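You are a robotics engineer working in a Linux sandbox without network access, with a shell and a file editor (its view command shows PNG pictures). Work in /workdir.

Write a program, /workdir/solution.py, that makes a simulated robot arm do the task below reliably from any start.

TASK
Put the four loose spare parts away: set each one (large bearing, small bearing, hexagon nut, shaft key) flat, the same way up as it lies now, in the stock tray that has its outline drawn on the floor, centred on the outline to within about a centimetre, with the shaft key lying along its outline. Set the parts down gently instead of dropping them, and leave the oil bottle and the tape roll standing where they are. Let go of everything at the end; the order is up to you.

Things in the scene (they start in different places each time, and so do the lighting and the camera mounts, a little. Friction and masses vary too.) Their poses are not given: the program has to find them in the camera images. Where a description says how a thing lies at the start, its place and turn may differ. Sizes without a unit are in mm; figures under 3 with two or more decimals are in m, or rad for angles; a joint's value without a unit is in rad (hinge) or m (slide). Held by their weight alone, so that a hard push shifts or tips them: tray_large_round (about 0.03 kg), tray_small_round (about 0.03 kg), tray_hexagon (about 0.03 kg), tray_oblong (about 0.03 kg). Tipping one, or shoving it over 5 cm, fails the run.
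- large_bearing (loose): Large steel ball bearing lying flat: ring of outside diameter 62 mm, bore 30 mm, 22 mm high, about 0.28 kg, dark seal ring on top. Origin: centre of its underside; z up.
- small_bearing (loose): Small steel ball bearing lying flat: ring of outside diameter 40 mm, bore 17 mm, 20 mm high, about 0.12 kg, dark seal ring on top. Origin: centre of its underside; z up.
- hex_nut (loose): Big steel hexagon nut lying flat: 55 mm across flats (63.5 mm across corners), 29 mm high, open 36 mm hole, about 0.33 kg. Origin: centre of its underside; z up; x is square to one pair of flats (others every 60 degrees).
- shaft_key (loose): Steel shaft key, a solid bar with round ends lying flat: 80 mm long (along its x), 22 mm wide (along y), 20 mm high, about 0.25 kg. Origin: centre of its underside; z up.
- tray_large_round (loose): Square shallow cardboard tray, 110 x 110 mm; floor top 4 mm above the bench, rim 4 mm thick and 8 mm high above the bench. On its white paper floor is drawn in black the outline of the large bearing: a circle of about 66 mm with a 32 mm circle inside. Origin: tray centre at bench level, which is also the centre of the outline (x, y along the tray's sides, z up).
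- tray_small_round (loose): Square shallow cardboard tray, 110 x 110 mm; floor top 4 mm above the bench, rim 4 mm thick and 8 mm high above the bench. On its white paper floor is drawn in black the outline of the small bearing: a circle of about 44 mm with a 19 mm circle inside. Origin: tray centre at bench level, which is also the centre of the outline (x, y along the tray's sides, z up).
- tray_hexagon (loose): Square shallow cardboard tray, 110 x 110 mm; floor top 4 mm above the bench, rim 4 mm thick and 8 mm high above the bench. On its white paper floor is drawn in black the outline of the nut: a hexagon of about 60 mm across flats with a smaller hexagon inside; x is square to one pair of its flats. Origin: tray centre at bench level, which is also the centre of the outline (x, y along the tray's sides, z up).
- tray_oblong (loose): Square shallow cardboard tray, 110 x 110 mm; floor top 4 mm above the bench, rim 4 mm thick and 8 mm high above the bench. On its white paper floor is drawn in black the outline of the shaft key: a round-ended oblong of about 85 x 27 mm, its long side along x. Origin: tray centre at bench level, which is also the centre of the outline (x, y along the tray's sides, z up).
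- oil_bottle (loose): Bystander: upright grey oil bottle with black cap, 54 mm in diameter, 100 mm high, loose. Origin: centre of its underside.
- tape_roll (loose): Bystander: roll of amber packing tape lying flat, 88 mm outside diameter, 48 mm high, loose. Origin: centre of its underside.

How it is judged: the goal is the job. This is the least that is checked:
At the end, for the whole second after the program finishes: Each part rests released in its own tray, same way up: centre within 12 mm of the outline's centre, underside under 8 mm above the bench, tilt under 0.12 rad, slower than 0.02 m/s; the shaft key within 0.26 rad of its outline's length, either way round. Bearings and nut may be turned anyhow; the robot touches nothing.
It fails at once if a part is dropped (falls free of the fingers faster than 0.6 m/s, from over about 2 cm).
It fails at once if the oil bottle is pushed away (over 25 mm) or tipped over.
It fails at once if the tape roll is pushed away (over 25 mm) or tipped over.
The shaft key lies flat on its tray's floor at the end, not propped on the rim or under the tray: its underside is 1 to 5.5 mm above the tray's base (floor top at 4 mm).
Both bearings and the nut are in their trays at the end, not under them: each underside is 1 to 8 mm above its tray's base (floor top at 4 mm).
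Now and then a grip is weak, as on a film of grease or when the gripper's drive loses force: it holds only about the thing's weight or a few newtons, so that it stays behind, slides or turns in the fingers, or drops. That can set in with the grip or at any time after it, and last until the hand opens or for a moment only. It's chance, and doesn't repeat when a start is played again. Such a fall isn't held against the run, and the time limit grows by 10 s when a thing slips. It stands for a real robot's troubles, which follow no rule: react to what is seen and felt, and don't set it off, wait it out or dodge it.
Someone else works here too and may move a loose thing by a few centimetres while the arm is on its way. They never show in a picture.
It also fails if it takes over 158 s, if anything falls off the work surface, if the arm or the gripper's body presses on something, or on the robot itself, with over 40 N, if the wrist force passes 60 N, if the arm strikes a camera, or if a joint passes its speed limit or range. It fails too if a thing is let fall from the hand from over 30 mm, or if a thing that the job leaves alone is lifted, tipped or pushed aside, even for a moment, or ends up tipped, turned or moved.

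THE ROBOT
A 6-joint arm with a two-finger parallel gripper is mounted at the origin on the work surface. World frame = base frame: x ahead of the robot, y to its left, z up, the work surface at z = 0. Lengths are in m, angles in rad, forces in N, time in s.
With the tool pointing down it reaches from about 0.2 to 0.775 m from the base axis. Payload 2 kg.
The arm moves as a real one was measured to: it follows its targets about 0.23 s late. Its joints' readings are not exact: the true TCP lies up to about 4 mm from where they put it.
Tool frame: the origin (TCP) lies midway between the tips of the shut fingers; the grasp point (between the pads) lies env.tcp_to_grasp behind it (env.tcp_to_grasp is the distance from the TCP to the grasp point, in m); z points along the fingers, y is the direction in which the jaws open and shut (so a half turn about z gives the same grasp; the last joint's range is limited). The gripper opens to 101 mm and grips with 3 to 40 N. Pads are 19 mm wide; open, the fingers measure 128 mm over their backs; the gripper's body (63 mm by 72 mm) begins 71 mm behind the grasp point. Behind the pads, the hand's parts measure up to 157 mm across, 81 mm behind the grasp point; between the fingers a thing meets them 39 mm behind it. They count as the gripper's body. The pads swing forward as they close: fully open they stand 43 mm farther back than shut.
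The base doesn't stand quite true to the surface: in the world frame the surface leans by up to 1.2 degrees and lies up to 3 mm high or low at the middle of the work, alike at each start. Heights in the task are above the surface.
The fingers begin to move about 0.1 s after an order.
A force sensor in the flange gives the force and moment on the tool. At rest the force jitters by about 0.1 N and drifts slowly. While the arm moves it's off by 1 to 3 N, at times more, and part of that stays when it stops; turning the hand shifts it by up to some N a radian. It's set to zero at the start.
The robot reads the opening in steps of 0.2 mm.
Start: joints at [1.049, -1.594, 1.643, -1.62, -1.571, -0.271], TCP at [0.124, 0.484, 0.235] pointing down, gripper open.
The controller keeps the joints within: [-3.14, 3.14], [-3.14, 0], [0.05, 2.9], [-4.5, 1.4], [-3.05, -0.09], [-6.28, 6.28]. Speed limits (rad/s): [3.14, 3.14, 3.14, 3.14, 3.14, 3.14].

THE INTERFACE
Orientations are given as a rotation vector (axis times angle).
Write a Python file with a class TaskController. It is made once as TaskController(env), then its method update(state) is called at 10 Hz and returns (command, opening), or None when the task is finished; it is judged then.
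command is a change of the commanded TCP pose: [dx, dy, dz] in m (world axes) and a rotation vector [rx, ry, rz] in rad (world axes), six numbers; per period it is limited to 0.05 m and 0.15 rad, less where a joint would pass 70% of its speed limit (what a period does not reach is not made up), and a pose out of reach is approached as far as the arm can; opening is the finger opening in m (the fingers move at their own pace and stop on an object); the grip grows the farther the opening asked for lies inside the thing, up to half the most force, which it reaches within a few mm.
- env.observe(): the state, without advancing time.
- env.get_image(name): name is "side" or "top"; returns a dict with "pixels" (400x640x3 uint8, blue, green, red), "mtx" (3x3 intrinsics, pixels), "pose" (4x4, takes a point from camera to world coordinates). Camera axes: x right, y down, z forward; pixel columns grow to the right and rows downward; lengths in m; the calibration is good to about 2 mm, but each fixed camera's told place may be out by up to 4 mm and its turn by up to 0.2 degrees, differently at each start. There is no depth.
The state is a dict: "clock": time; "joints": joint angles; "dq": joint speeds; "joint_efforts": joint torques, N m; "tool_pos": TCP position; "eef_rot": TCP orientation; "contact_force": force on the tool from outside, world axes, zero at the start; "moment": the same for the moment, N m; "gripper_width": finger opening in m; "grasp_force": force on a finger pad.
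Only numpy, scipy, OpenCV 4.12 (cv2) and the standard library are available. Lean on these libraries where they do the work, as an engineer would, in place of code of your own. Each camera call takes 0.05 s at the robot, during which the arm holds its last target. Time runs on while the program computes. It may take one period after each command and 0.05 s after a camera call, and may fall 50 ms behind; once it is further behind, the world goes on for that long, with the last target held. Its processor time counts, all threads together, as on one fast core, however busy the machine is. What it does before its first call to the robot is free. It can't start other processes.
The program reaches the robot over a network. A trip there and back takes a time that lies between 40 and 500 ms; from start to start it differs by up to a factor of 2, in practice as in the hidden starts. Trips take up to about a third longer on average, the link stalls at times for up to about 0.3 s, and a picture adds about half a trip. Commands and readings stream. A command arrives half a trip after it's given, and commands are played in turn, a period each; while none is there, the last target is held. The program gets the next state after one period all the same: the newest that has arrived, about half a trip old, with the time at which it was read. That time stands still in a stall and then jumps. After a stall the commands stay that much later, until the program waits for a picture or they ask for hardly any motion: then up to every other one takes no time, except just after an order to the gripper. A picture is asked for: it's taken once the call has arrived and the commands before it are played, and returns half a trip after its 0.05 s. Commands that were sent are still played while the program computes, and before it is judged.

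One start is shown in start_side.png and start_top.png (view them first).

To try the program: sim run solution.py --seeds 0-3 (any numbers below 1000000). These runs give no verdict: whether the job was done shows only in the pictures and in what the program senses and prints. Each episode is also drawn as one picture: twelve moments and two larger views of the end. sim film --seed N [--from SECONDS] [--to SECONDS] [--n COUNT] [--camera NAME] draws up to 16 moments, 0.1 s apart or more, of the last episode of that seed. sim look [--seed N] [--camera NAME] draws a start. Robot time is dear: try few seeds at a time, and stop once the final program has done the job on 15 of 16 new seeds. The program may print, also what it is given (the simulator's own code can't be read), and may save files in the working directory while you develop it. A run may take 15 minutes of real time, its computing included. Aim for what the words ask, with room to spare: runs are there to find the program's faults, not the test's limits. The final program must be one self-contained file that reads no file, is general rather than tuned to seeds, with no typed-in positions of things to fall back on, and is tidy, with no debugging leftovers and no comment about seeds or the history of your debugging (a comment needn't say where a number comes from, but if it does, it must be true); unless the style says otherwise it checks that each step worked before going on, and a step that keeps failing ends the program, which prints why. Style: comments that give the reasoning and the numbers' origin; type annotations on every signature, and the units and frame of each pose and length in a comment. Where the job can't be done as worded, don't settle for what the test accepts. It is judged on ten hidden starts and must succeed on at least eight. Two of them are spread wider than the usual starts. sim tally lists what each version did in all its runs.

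View /workdir/start_side.png

View /workdir/start_top.png

```bash
cd /workdir; ls -la; sim --help; sim run --help; sim look --help; sim film --help; nproc; python3 -V
```

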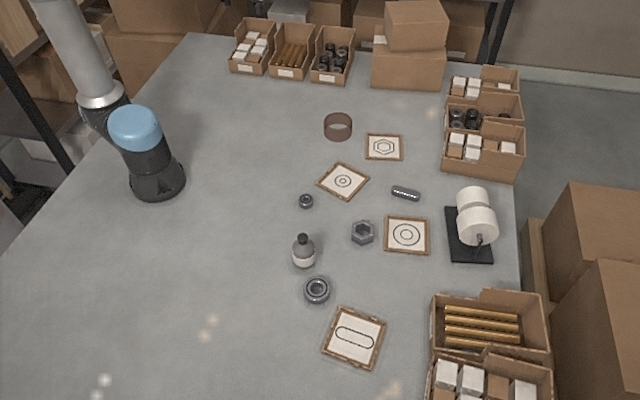

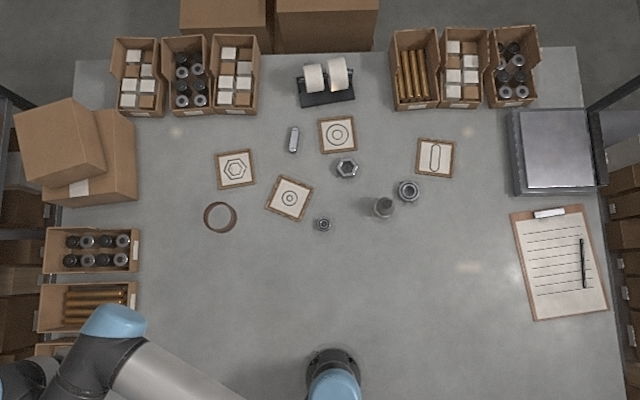

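```text
total 704
drwxr-xr-x  3 agent agent   4096 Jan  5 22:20 .
drwxr-xr-x 23 root  root    4096 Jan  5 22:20 ..
drwxr-xr-x  2 agent agent   4096 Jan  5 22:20 pics
-rw-r--r--  1 agent agent 353862 Jan  1  1970 start_side.png
-rw-r--r--  1 agent agent 351810 Jan  1  1970 start_top.png
usage: sim [-h] {run,look,film,tally} ...

positional arguments:
  {run,look,film,tally}

options:
  -h, --help            show this help message and exit
usage: sim run [-h] [--seeds SEEDS] [--film] program

positional arguments:
  program

options:
  -h, --help     show this help message and exit
  --seeds SEEDS
  --film
usage: sim look [-h] [--seed SEED] [--camera CAMERA]

options:
  -h, --help       show this help message and exit
  --seed SEED
  --camera CAMERA
usage: sim film [-h] [--seed SEED] [--from START] [--to STOP] [--n N]
                [--camera CAMERA]

options:
  -h, --help       show this help message and exit
  --seed SEED
  --from START
  --to STOP
  --n N
  --camera CAMERA
4
Python 3.13.15
```

```bash
cd /workdir; sim tally; for s in 1 2 3; do sim look --seed $s; done; ls -la pics; python3 -c "import cv2,scipy,numpy;print(cv2.__version__,scipy.__version__,numpy.__version__)"; pip list 2>/dev/null
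```

```text
no runs yet
picture: /workdir/pics/look_1.png
picture: /workdir/pics/look_2.png
picture: /workdir/pics/look_3.png
total 1100
drwxr-xr-x 2 agent agent   4096 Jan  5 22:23 .
drwxr-xr-x 3 agent agent   4096 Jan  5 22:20 ..
-rw-r--r-- 1 agent agent 371010 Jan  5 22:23 look_1.png
-rw-r--r-- 1 agent agent 366521 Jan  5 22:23 look_2.png
-rw-r--r-- 1 agent agent 372907 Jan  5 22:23 look_3.png
4.12.0 1.16.1 2.3.5
```

View /workdir/pics/look_1.png

```bash
cd /workdir; sim look --seed 1 --camera top; sim look --seed 1 --camera side; ls pics; python3 -c "
import cv2,glob
for f in glob.glob('pics/*'): print(f,cv2.imread(f).shape)"
```

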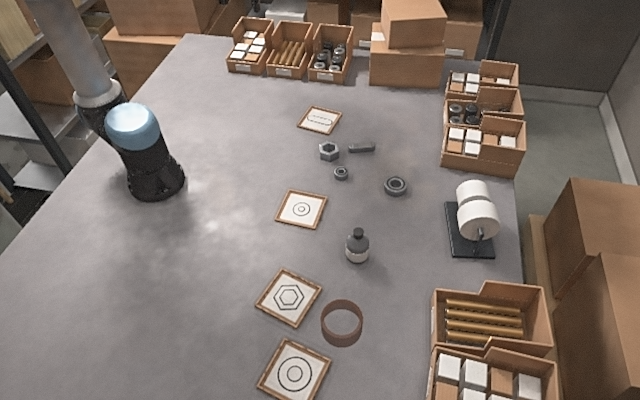

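```text
picture: /workdir/pics/look_4.png
picture: /workdir/pics/look_5.png
look_1.png
look_2.png
look_3.png
look_4.png
look_5.png
pics/look_5.png (400, 640, 3)
pics/look_4.png (400, 640, 3)
pics/look_3.png (400, 640, 3)
pics/look_1.png (400, 640, 3)
pics/look_2.png (400, 640, 3)
```

```bash
cd /workdir; mkdir -p data dev; cat > dev/grab.py <<'E'
import pickle, time, numpy as np, os
class TaskController:
    def __init__(s, env):
        s.env=env
    def update(s, st):
        e=s.env
        d={'state':st}
        for n in ('top','side'):
            d[n]=e.get_image(n); print(n, e.observe()['clock'])
        print(e.tcp_to_grasp,[a for a in dir(e) if a[0]!='_'])
        print(st)
        for n in ('top','side'): print(d[n].keys(),d[n]['mtx'],d[n]['pose'].round(4))
        pickle.dump(d,open('/workdir/data/new.pkl','wb'))
        return None
E
time sim run dev/grab.py --seeds 0; ls data pics; mv data/new.pkl data/s0.pkl
```

```bash
cd /workdir; mkdir -p looks; time for s in $(seq 1 12); do f=$(sim look --seed $s --camera top | awk '{print $2}'); mv $f looks/top_$s.png; done; python3 -c "
import cv2,numpy as np
I=[cv2.imread(f'looks/top_{s}.png') for s in range(1,13)]
cv2.imwrite('m.png',np.vstack([np.hstack(I[i:i+3]) for i in range(0,12,3)]))"
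```

View /workdir/m.png

```text
seed 0: ran (1.86 s)
  peaks (forces smoothed over 0.04 s; joint_speed as a share of its limit): {'wrist_N': 0.03, 'joint_speed': 0.0}
  printed:
    top 0.2083
    side 0.4833
    0.015 ['MotionError', 'get_image', 'observe', 'tcp_to_grasp']
    {'clock': 0.0, 'joints': array([ 1.04868 , -1.593912,  1.643436, -1.620288, -1.5708  , -0.271356]), 'dq': array([ 1.04974007e-03, -7.16407867e-04, -4.04760318e-03, -2.60053933e-04,
           -2.56837214e-03, -9.93548331e-05]), 'joint_efforts': array([ 1.76788511e-01, -2.13635784e+01, -2.25183200e+01, -2.43159064e+00,
            8.76132208e-03,  9.52841233e-03]), 'tool_pos': array([0.12407845, 0.48433558, 0.23498075]), 'eef_rot': array([ 2.48178676e+00,  1.92619848e+00, -4.48048571e-05]), 'contact_force': array([0., 0., 0.]), 'moment': array([-4.37021366e-05, -6.14903024e-04,  3.71961234e-04]), 'grasp_force': 0.0, 'gripper_width': 0.10087}
    dict_keys(['pixels', 'mtx', 'pose']) [[395.50482401   0.         322.00718323]
     [  0.         395.50482401 203.2142562 ]
     [  0.           0.           1.        ]] [[-0.0059 -0.98    0.199   0.2619]
     [-0.9999  0.0041 -0.0093  0.0148]
     [ 0.0083 -0.1991 -0.9799  1.1524]
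     [ 0.      0.      0.      1.    ]]
    dict_keys(['pixels', 'mtx', 'pose']) [[438.39325961   0.         328.84916213]
     [  0.         438.39325961 193.94516519]
     [  0.           0.           1.        ]] [[ 0.9728  0.1811 -0.1444  0.6554]
     [ 0.2313 -0.7264  0.6472 -0.7286]
     [ 0.0123 -0.663  -0.7485  0.8837]
     [ 0.      0.      0.      1.    ]]
1 run
data:
new.pkl

pics:
look_1.png
look_2.png
look_3.png
look_4.png
look_5.png

real	0m2.581s
user	0m0.014s
sys	0m0.009s
```

```text

real	0m15.304s
user	0m0.291s
sys	0m0.074s
```

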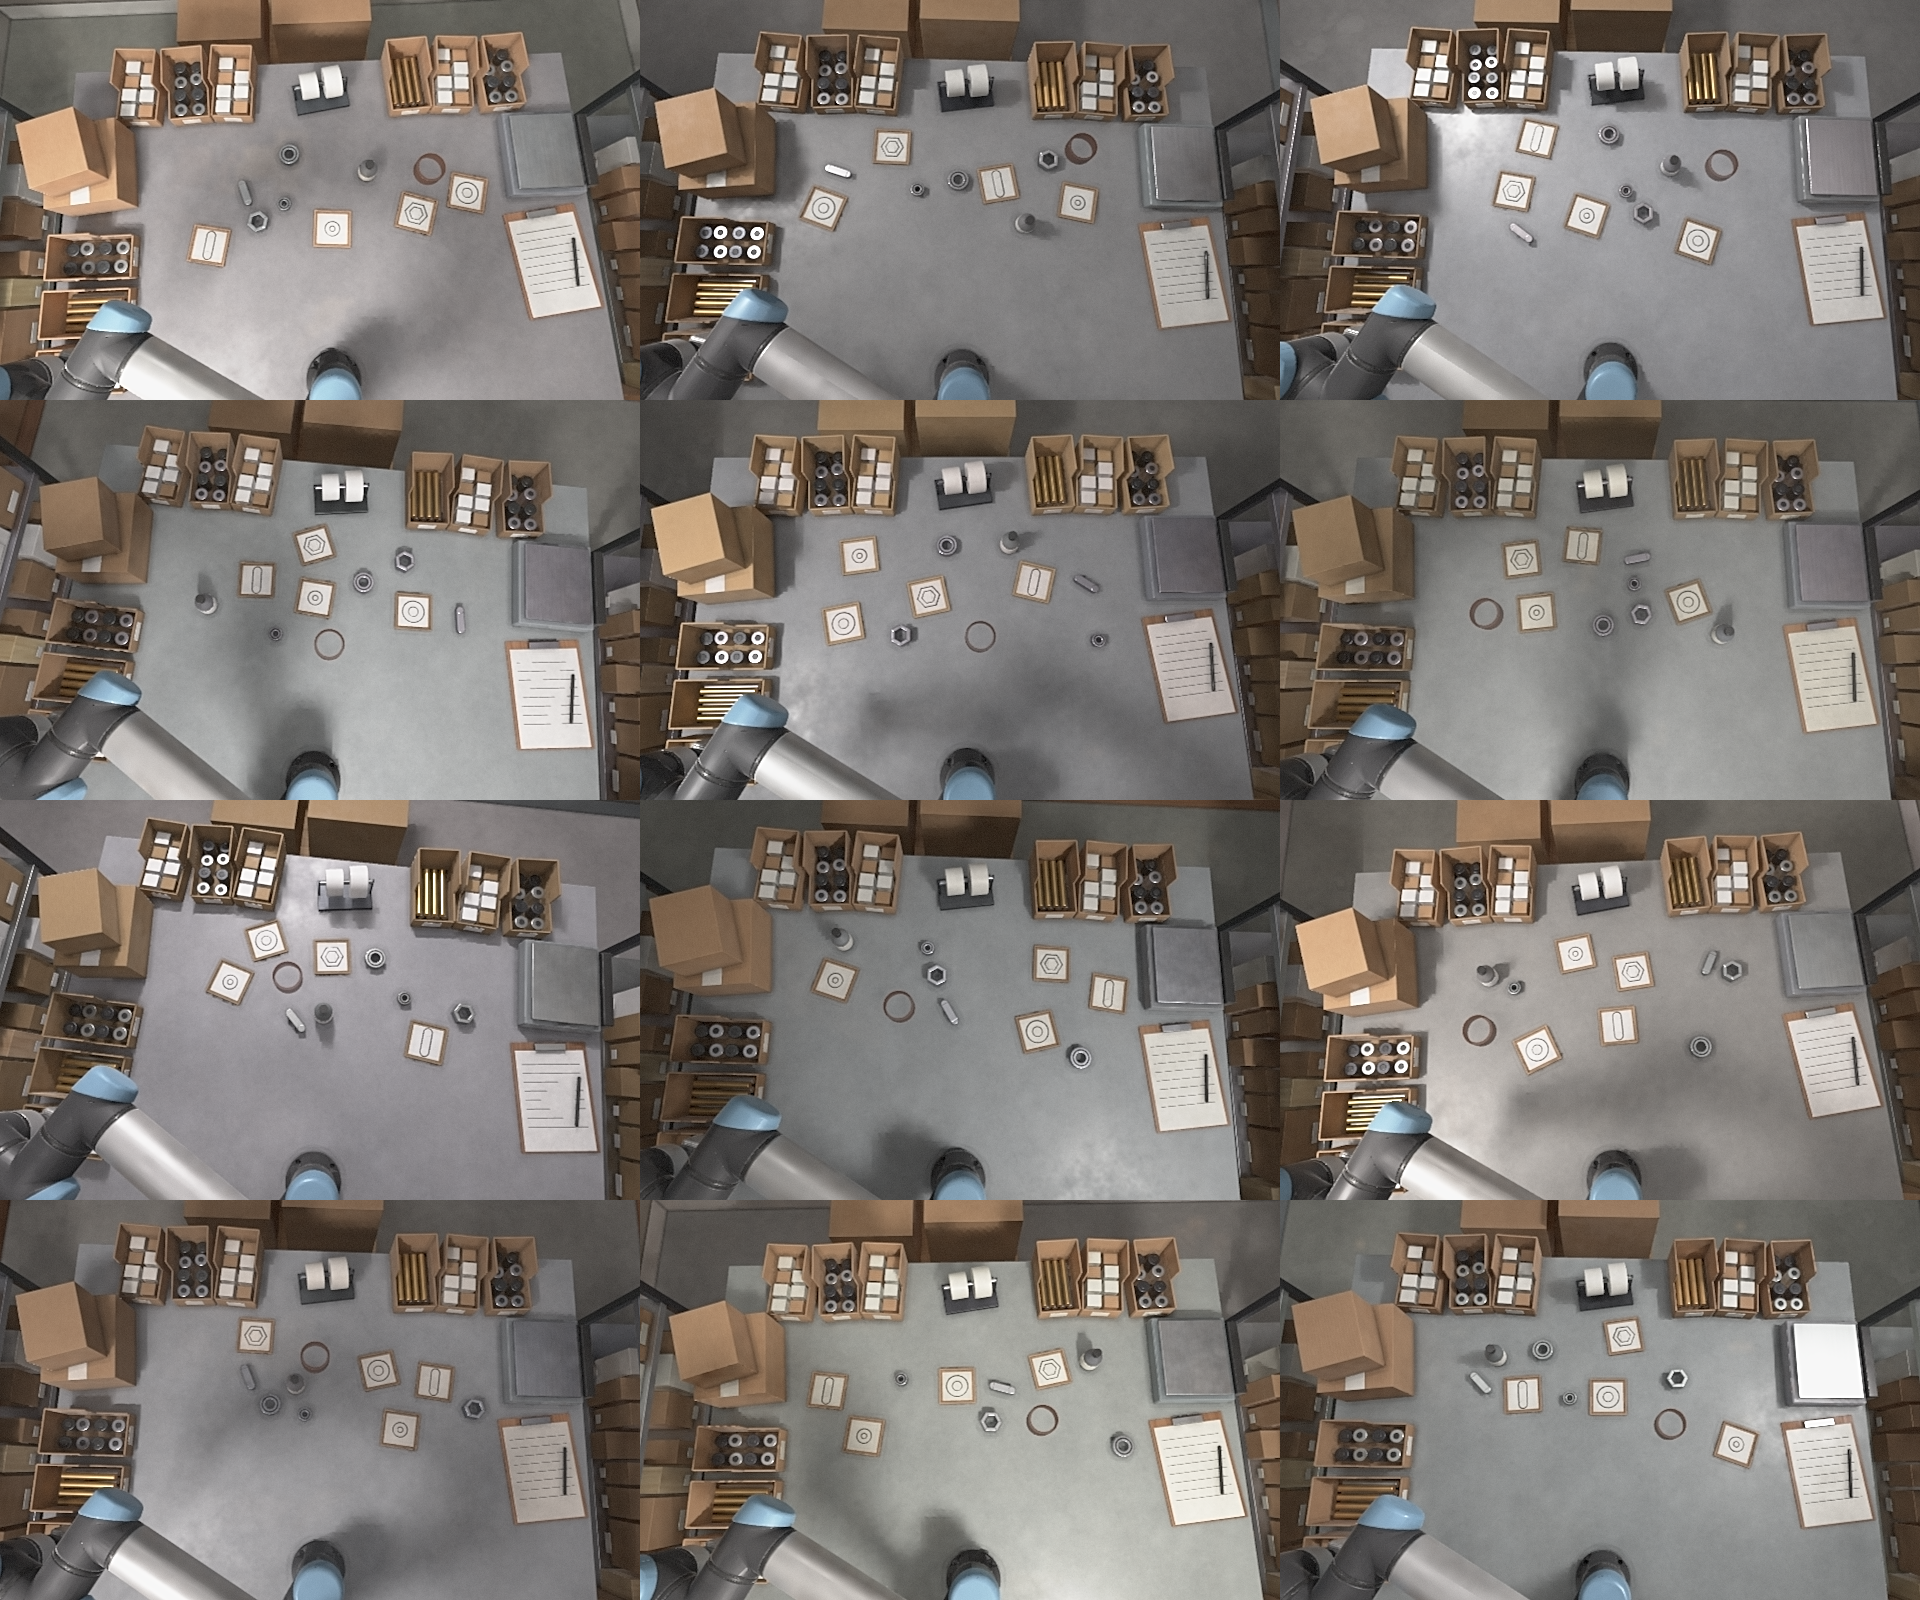

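```bash
cd /workdir; cat > dev/grab.py <<'E'
import pickle, numpy as np
class TaskController:
    def __init__(s, env):
        s.env=env
    def update(s, st):
        e=s.env
        d={'state':st}
        for n in ('top','side'):
            d[n]=e.get_image(n)
        d['top2']=e.get_image('top')
        tag='%08d'%int(d['top']['mtx'][0,2]*1e5)
        print('TAG',tag, e.observe()['clock'])
        pickle.dump(d,open('/workdir/data/t%s.pkl'%tag,'wb'))
        return None
E
sim run dev/grab.py --seeds 1-23 > grab.log; grep -E "^seed|TAG" grab.log | paste - - | awk '{s=$2; sub(":","",s); print s,$4,$7,$8; system("mv data/t"$7".pkl data/s"s".pkl")}'
cat > dev/ortho.py <<'E'
import pickle,cv2,numpy as np,sys
def ortho(im,z,res=0.001,x0=0.3,x1=0.82,y0=-0.52,y1=0.52):
    T=np.linalg.inv(im['pose']);P=im['mtx']@T[:3]
    A=np.array([[0,-res,x1],[-res,0,y1],[0,0,z],[0,0,1]])
    return cv2.warpPerspective(im['pixels'],P@A,(int((y1-y0)/res),int((x1-x0)/res)),flags=cv2.INTER_CUBIC|cv2.WARP_INVERSE_MAP)
if __name__=='__main__':
    R=[]
    for s in sys.argv[1:]:
        d=pickle.load(open(f'data/s{s}.pkl','rb'))
        print((d['top']['pixels'].astype(float)-d['top2']['pixels']).std())
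        R.append(np.hstack([ortho(d[n],0.02) for n in ('top','side')]))
    cv2.imwrite('m.png',np.vstack(R))
E
python3 dev/ortho.py 1 7 10
```

View /workdir/m.png

```text
1 (2.5 32200718 1.0833
2 (2.59 32200718 1.1583
3 (2.1 32200718 0.725
4 (2.17 32200718 0.7917
5 (2.16 32200718 0.775
6 (2.38 32200718 0.95
7 (2.33 32200718 0.9417
8 (2.11 32200718 0.7417
9 (2.6 32200718 1.175
10 (2.29 32200718 0.9
11 (2.08 32200718 0.7167
12 (2.37 32200718 0.975
13 (2.11 32200718 0.7333
14 (2.5 32200718 1.0917
15 (2.27 32200718 0.875
16 (2.39 32200718 0.9917
17 (2.23 32200718 0.8333
18 (2.31 32200718 0.9167
19 (2.2 32200718 0.825
20 (2.32 32200718 0.925
21 (2.12 32200718 0.75
22 (2.35 32200718 0.95
23 (2.21 32200718 0.825
2.656860109152541
mv: cannot stat 'data/t32200718.pkl': No such file or directory
mv: cannot stat 'data/t32200718.pkl': No such file or directory
mv: cannot stat 'data/t32200718.pkl': No such file or directory
mv: cannot stat 'data/t32200718.pkl': No such file or directory
mv: cannot stat 'data/t32200718.pkl': No such file or directory
mv: cannot stat 'data/t32200718.pkl': No such file or directory
mv: cannot stat 'data/t32200718.pkl': No such file or directory
mv: cannot stat 'data/t32200718.pkl': No such file or directory
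mv: cannot stat 'data/t32200718.pkl': No such file or directory
mv: cannot stat 'data/t32200718.pkl': No such file or directory
mv: cannot stat 'data/t32200718.pkl': No such file or directory
mv: cannot stat 'data/t32200718.pkl': No such file or directory
mv: cannot stat 'data/t32200718.pkl': No such file or directory
mv: cannot stat 'data/t32200718.pkl': No such file or directory
mv: cannot stat 'data/t32200718.pkl': No such file or directory
mv: cannot stat 'data/t32200718.pkl': No such file or directory
mv: cannot stat 'data/t32200718.pkl': No such file or directory
mv: cannot stat 'data/t32200718.pkl': No such file or directory
mv: cannot stat 'data/t32200718.pkl': No such file or directory
mv: cannot stat 'data/t32200718.pkl': No such file or directory
mv: cannot stat 'data/t32200718.pkl': No such file or directory
mv: cannot stat 'data/t32200718.pkl': No such file or directory
Traceback (most recent call last):
  File "/workdir/dev/ortho.py", line 9, in <module>
    d=pickle.load(open(f'data/s{s}.pkl','rb'))
                  ~~~~^^^^^^^^^^^^^^^^^^^^^^^
FileNotFoundError: [Errno 2] No such file or directory: 'data/s7.pkl'
```

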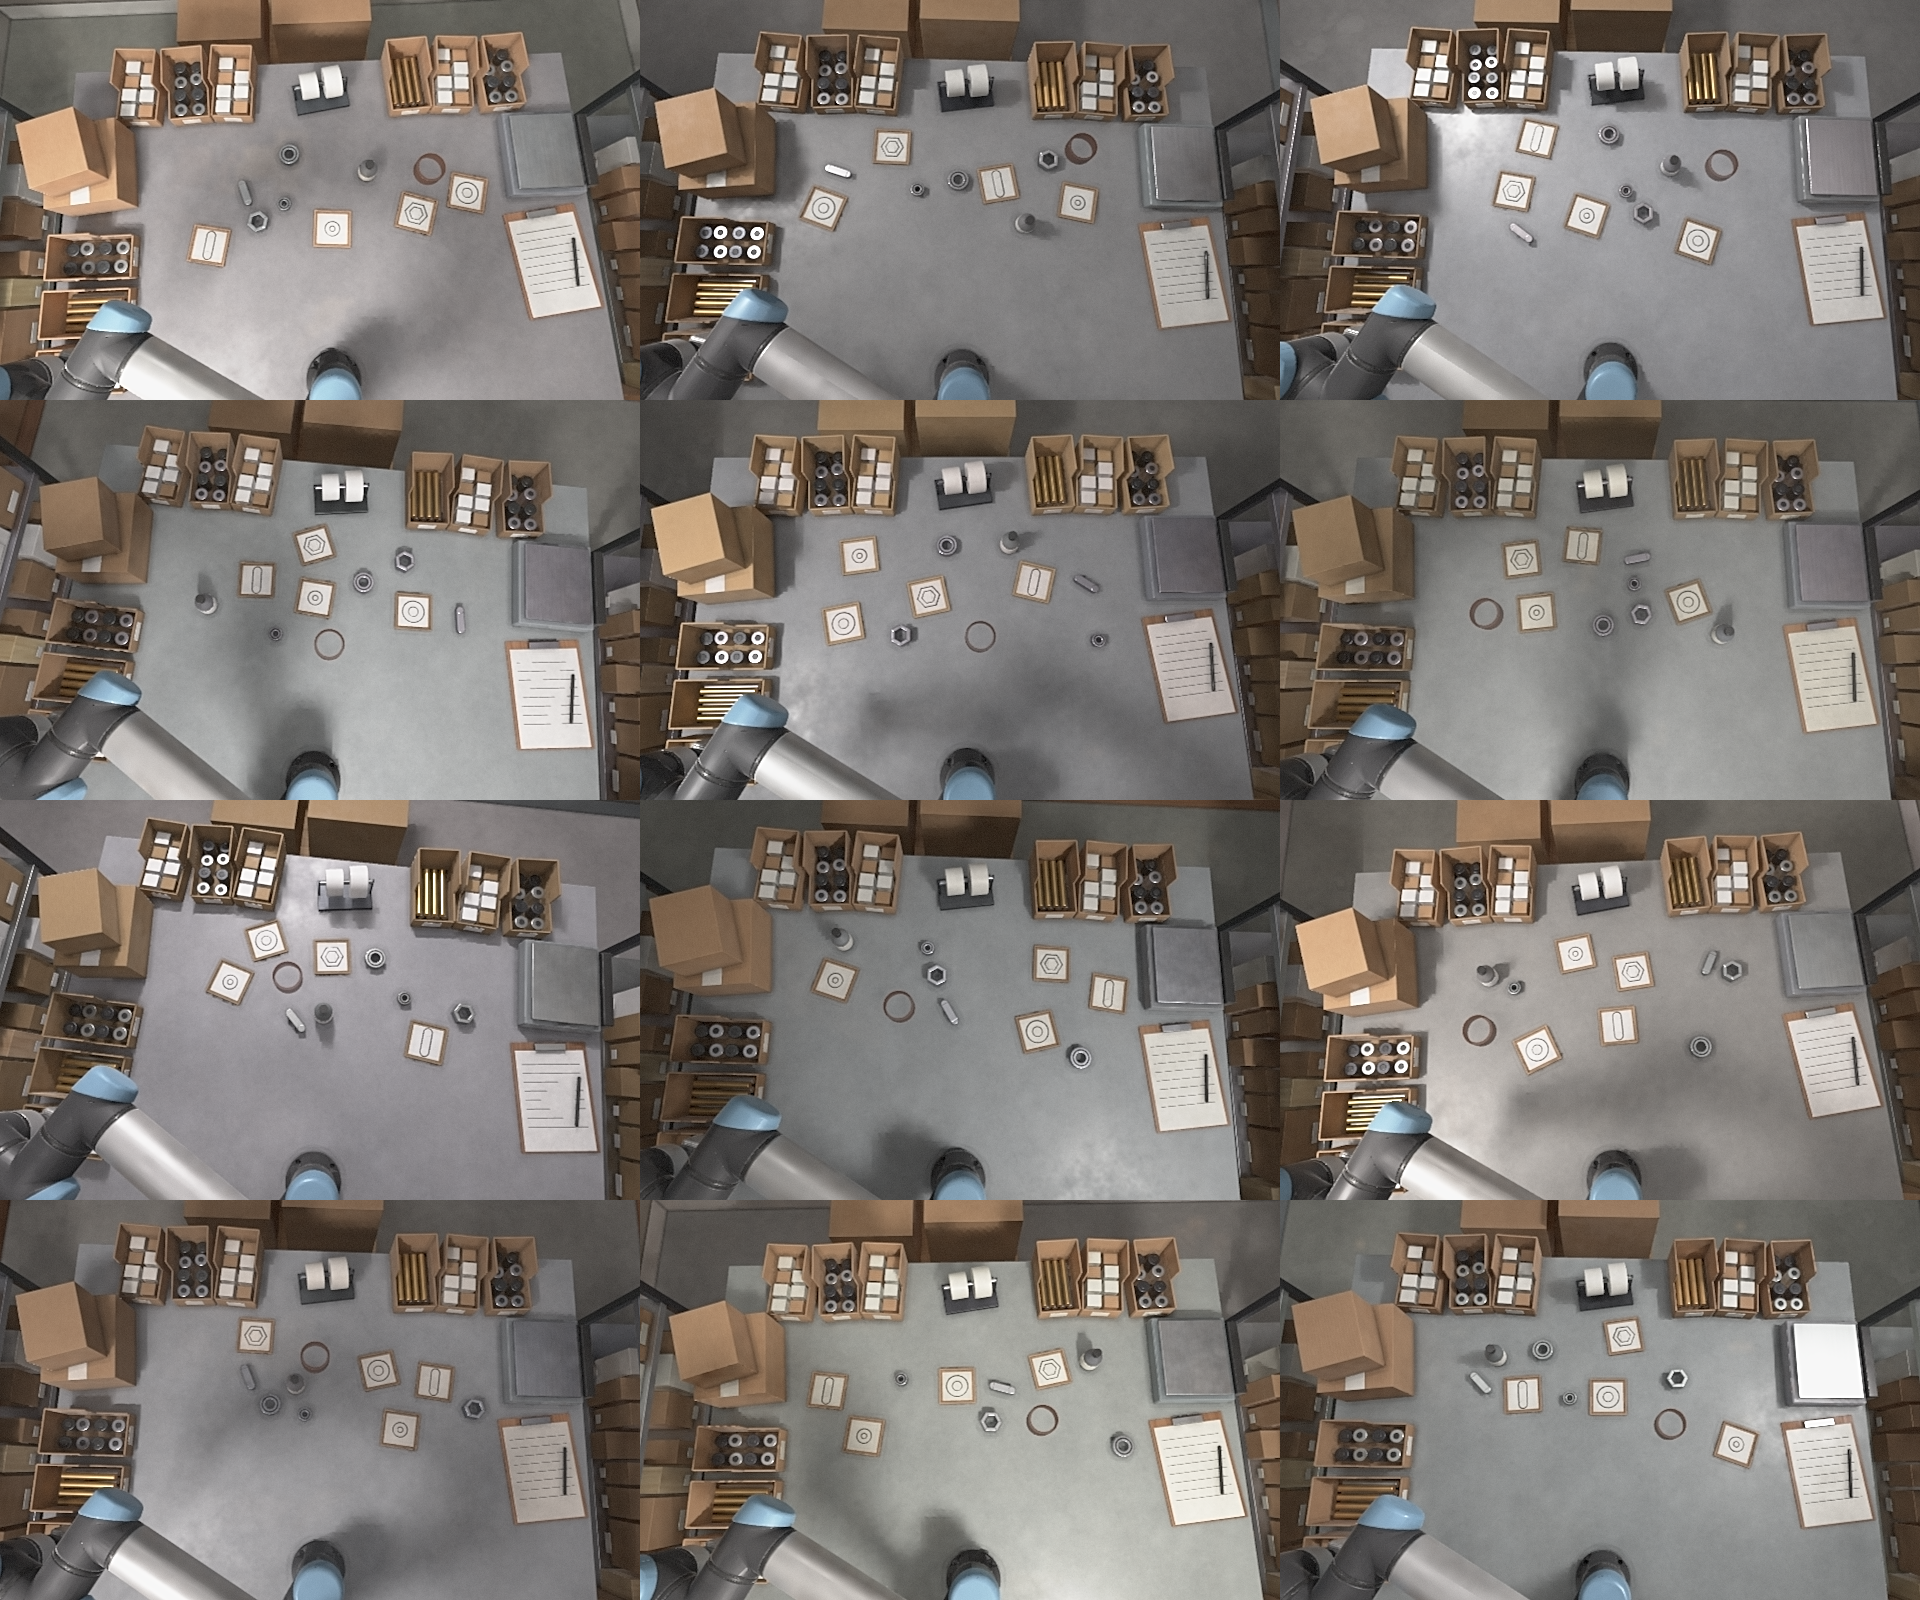

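```bash
cd /workdir; rm data/s1.pkl; sed -i "s/d\['top'\]\['mtx'\]\[0,2\]\*1e5/d['top']['pose'][0,3]*1e8/" dev/grab.py
sim run dev/grab.py --seeds 1-23 > grab.log; grep -E "^seed|TAG" grab.log | paste - - | awk '{s=$2; sub(":","",s); system("mv data/t"$7".pkl data/s"s".pkl")}'; ls data; python3 dev/ortho.py 1 7 10
```

View /workdir/m.png

```text
s0.pkl
s1.pkl
s10.pkl
s11.pkl
s12.pkl
s13.pkl
s14.pkl
s15.pkl
s16.pkl
s17.pkl
s18.pkl
s19.pkl
s2.pkl
s20.pkl
s21.pkl
s22.pkl
s23.pkl
s3.pkl
s4.pkl
s5.pkl
s6.pkl
s7.pkl
s8.pkl
s9.pkl
2.5252807664374917
2.6468365056244867
2.829244182455783
```

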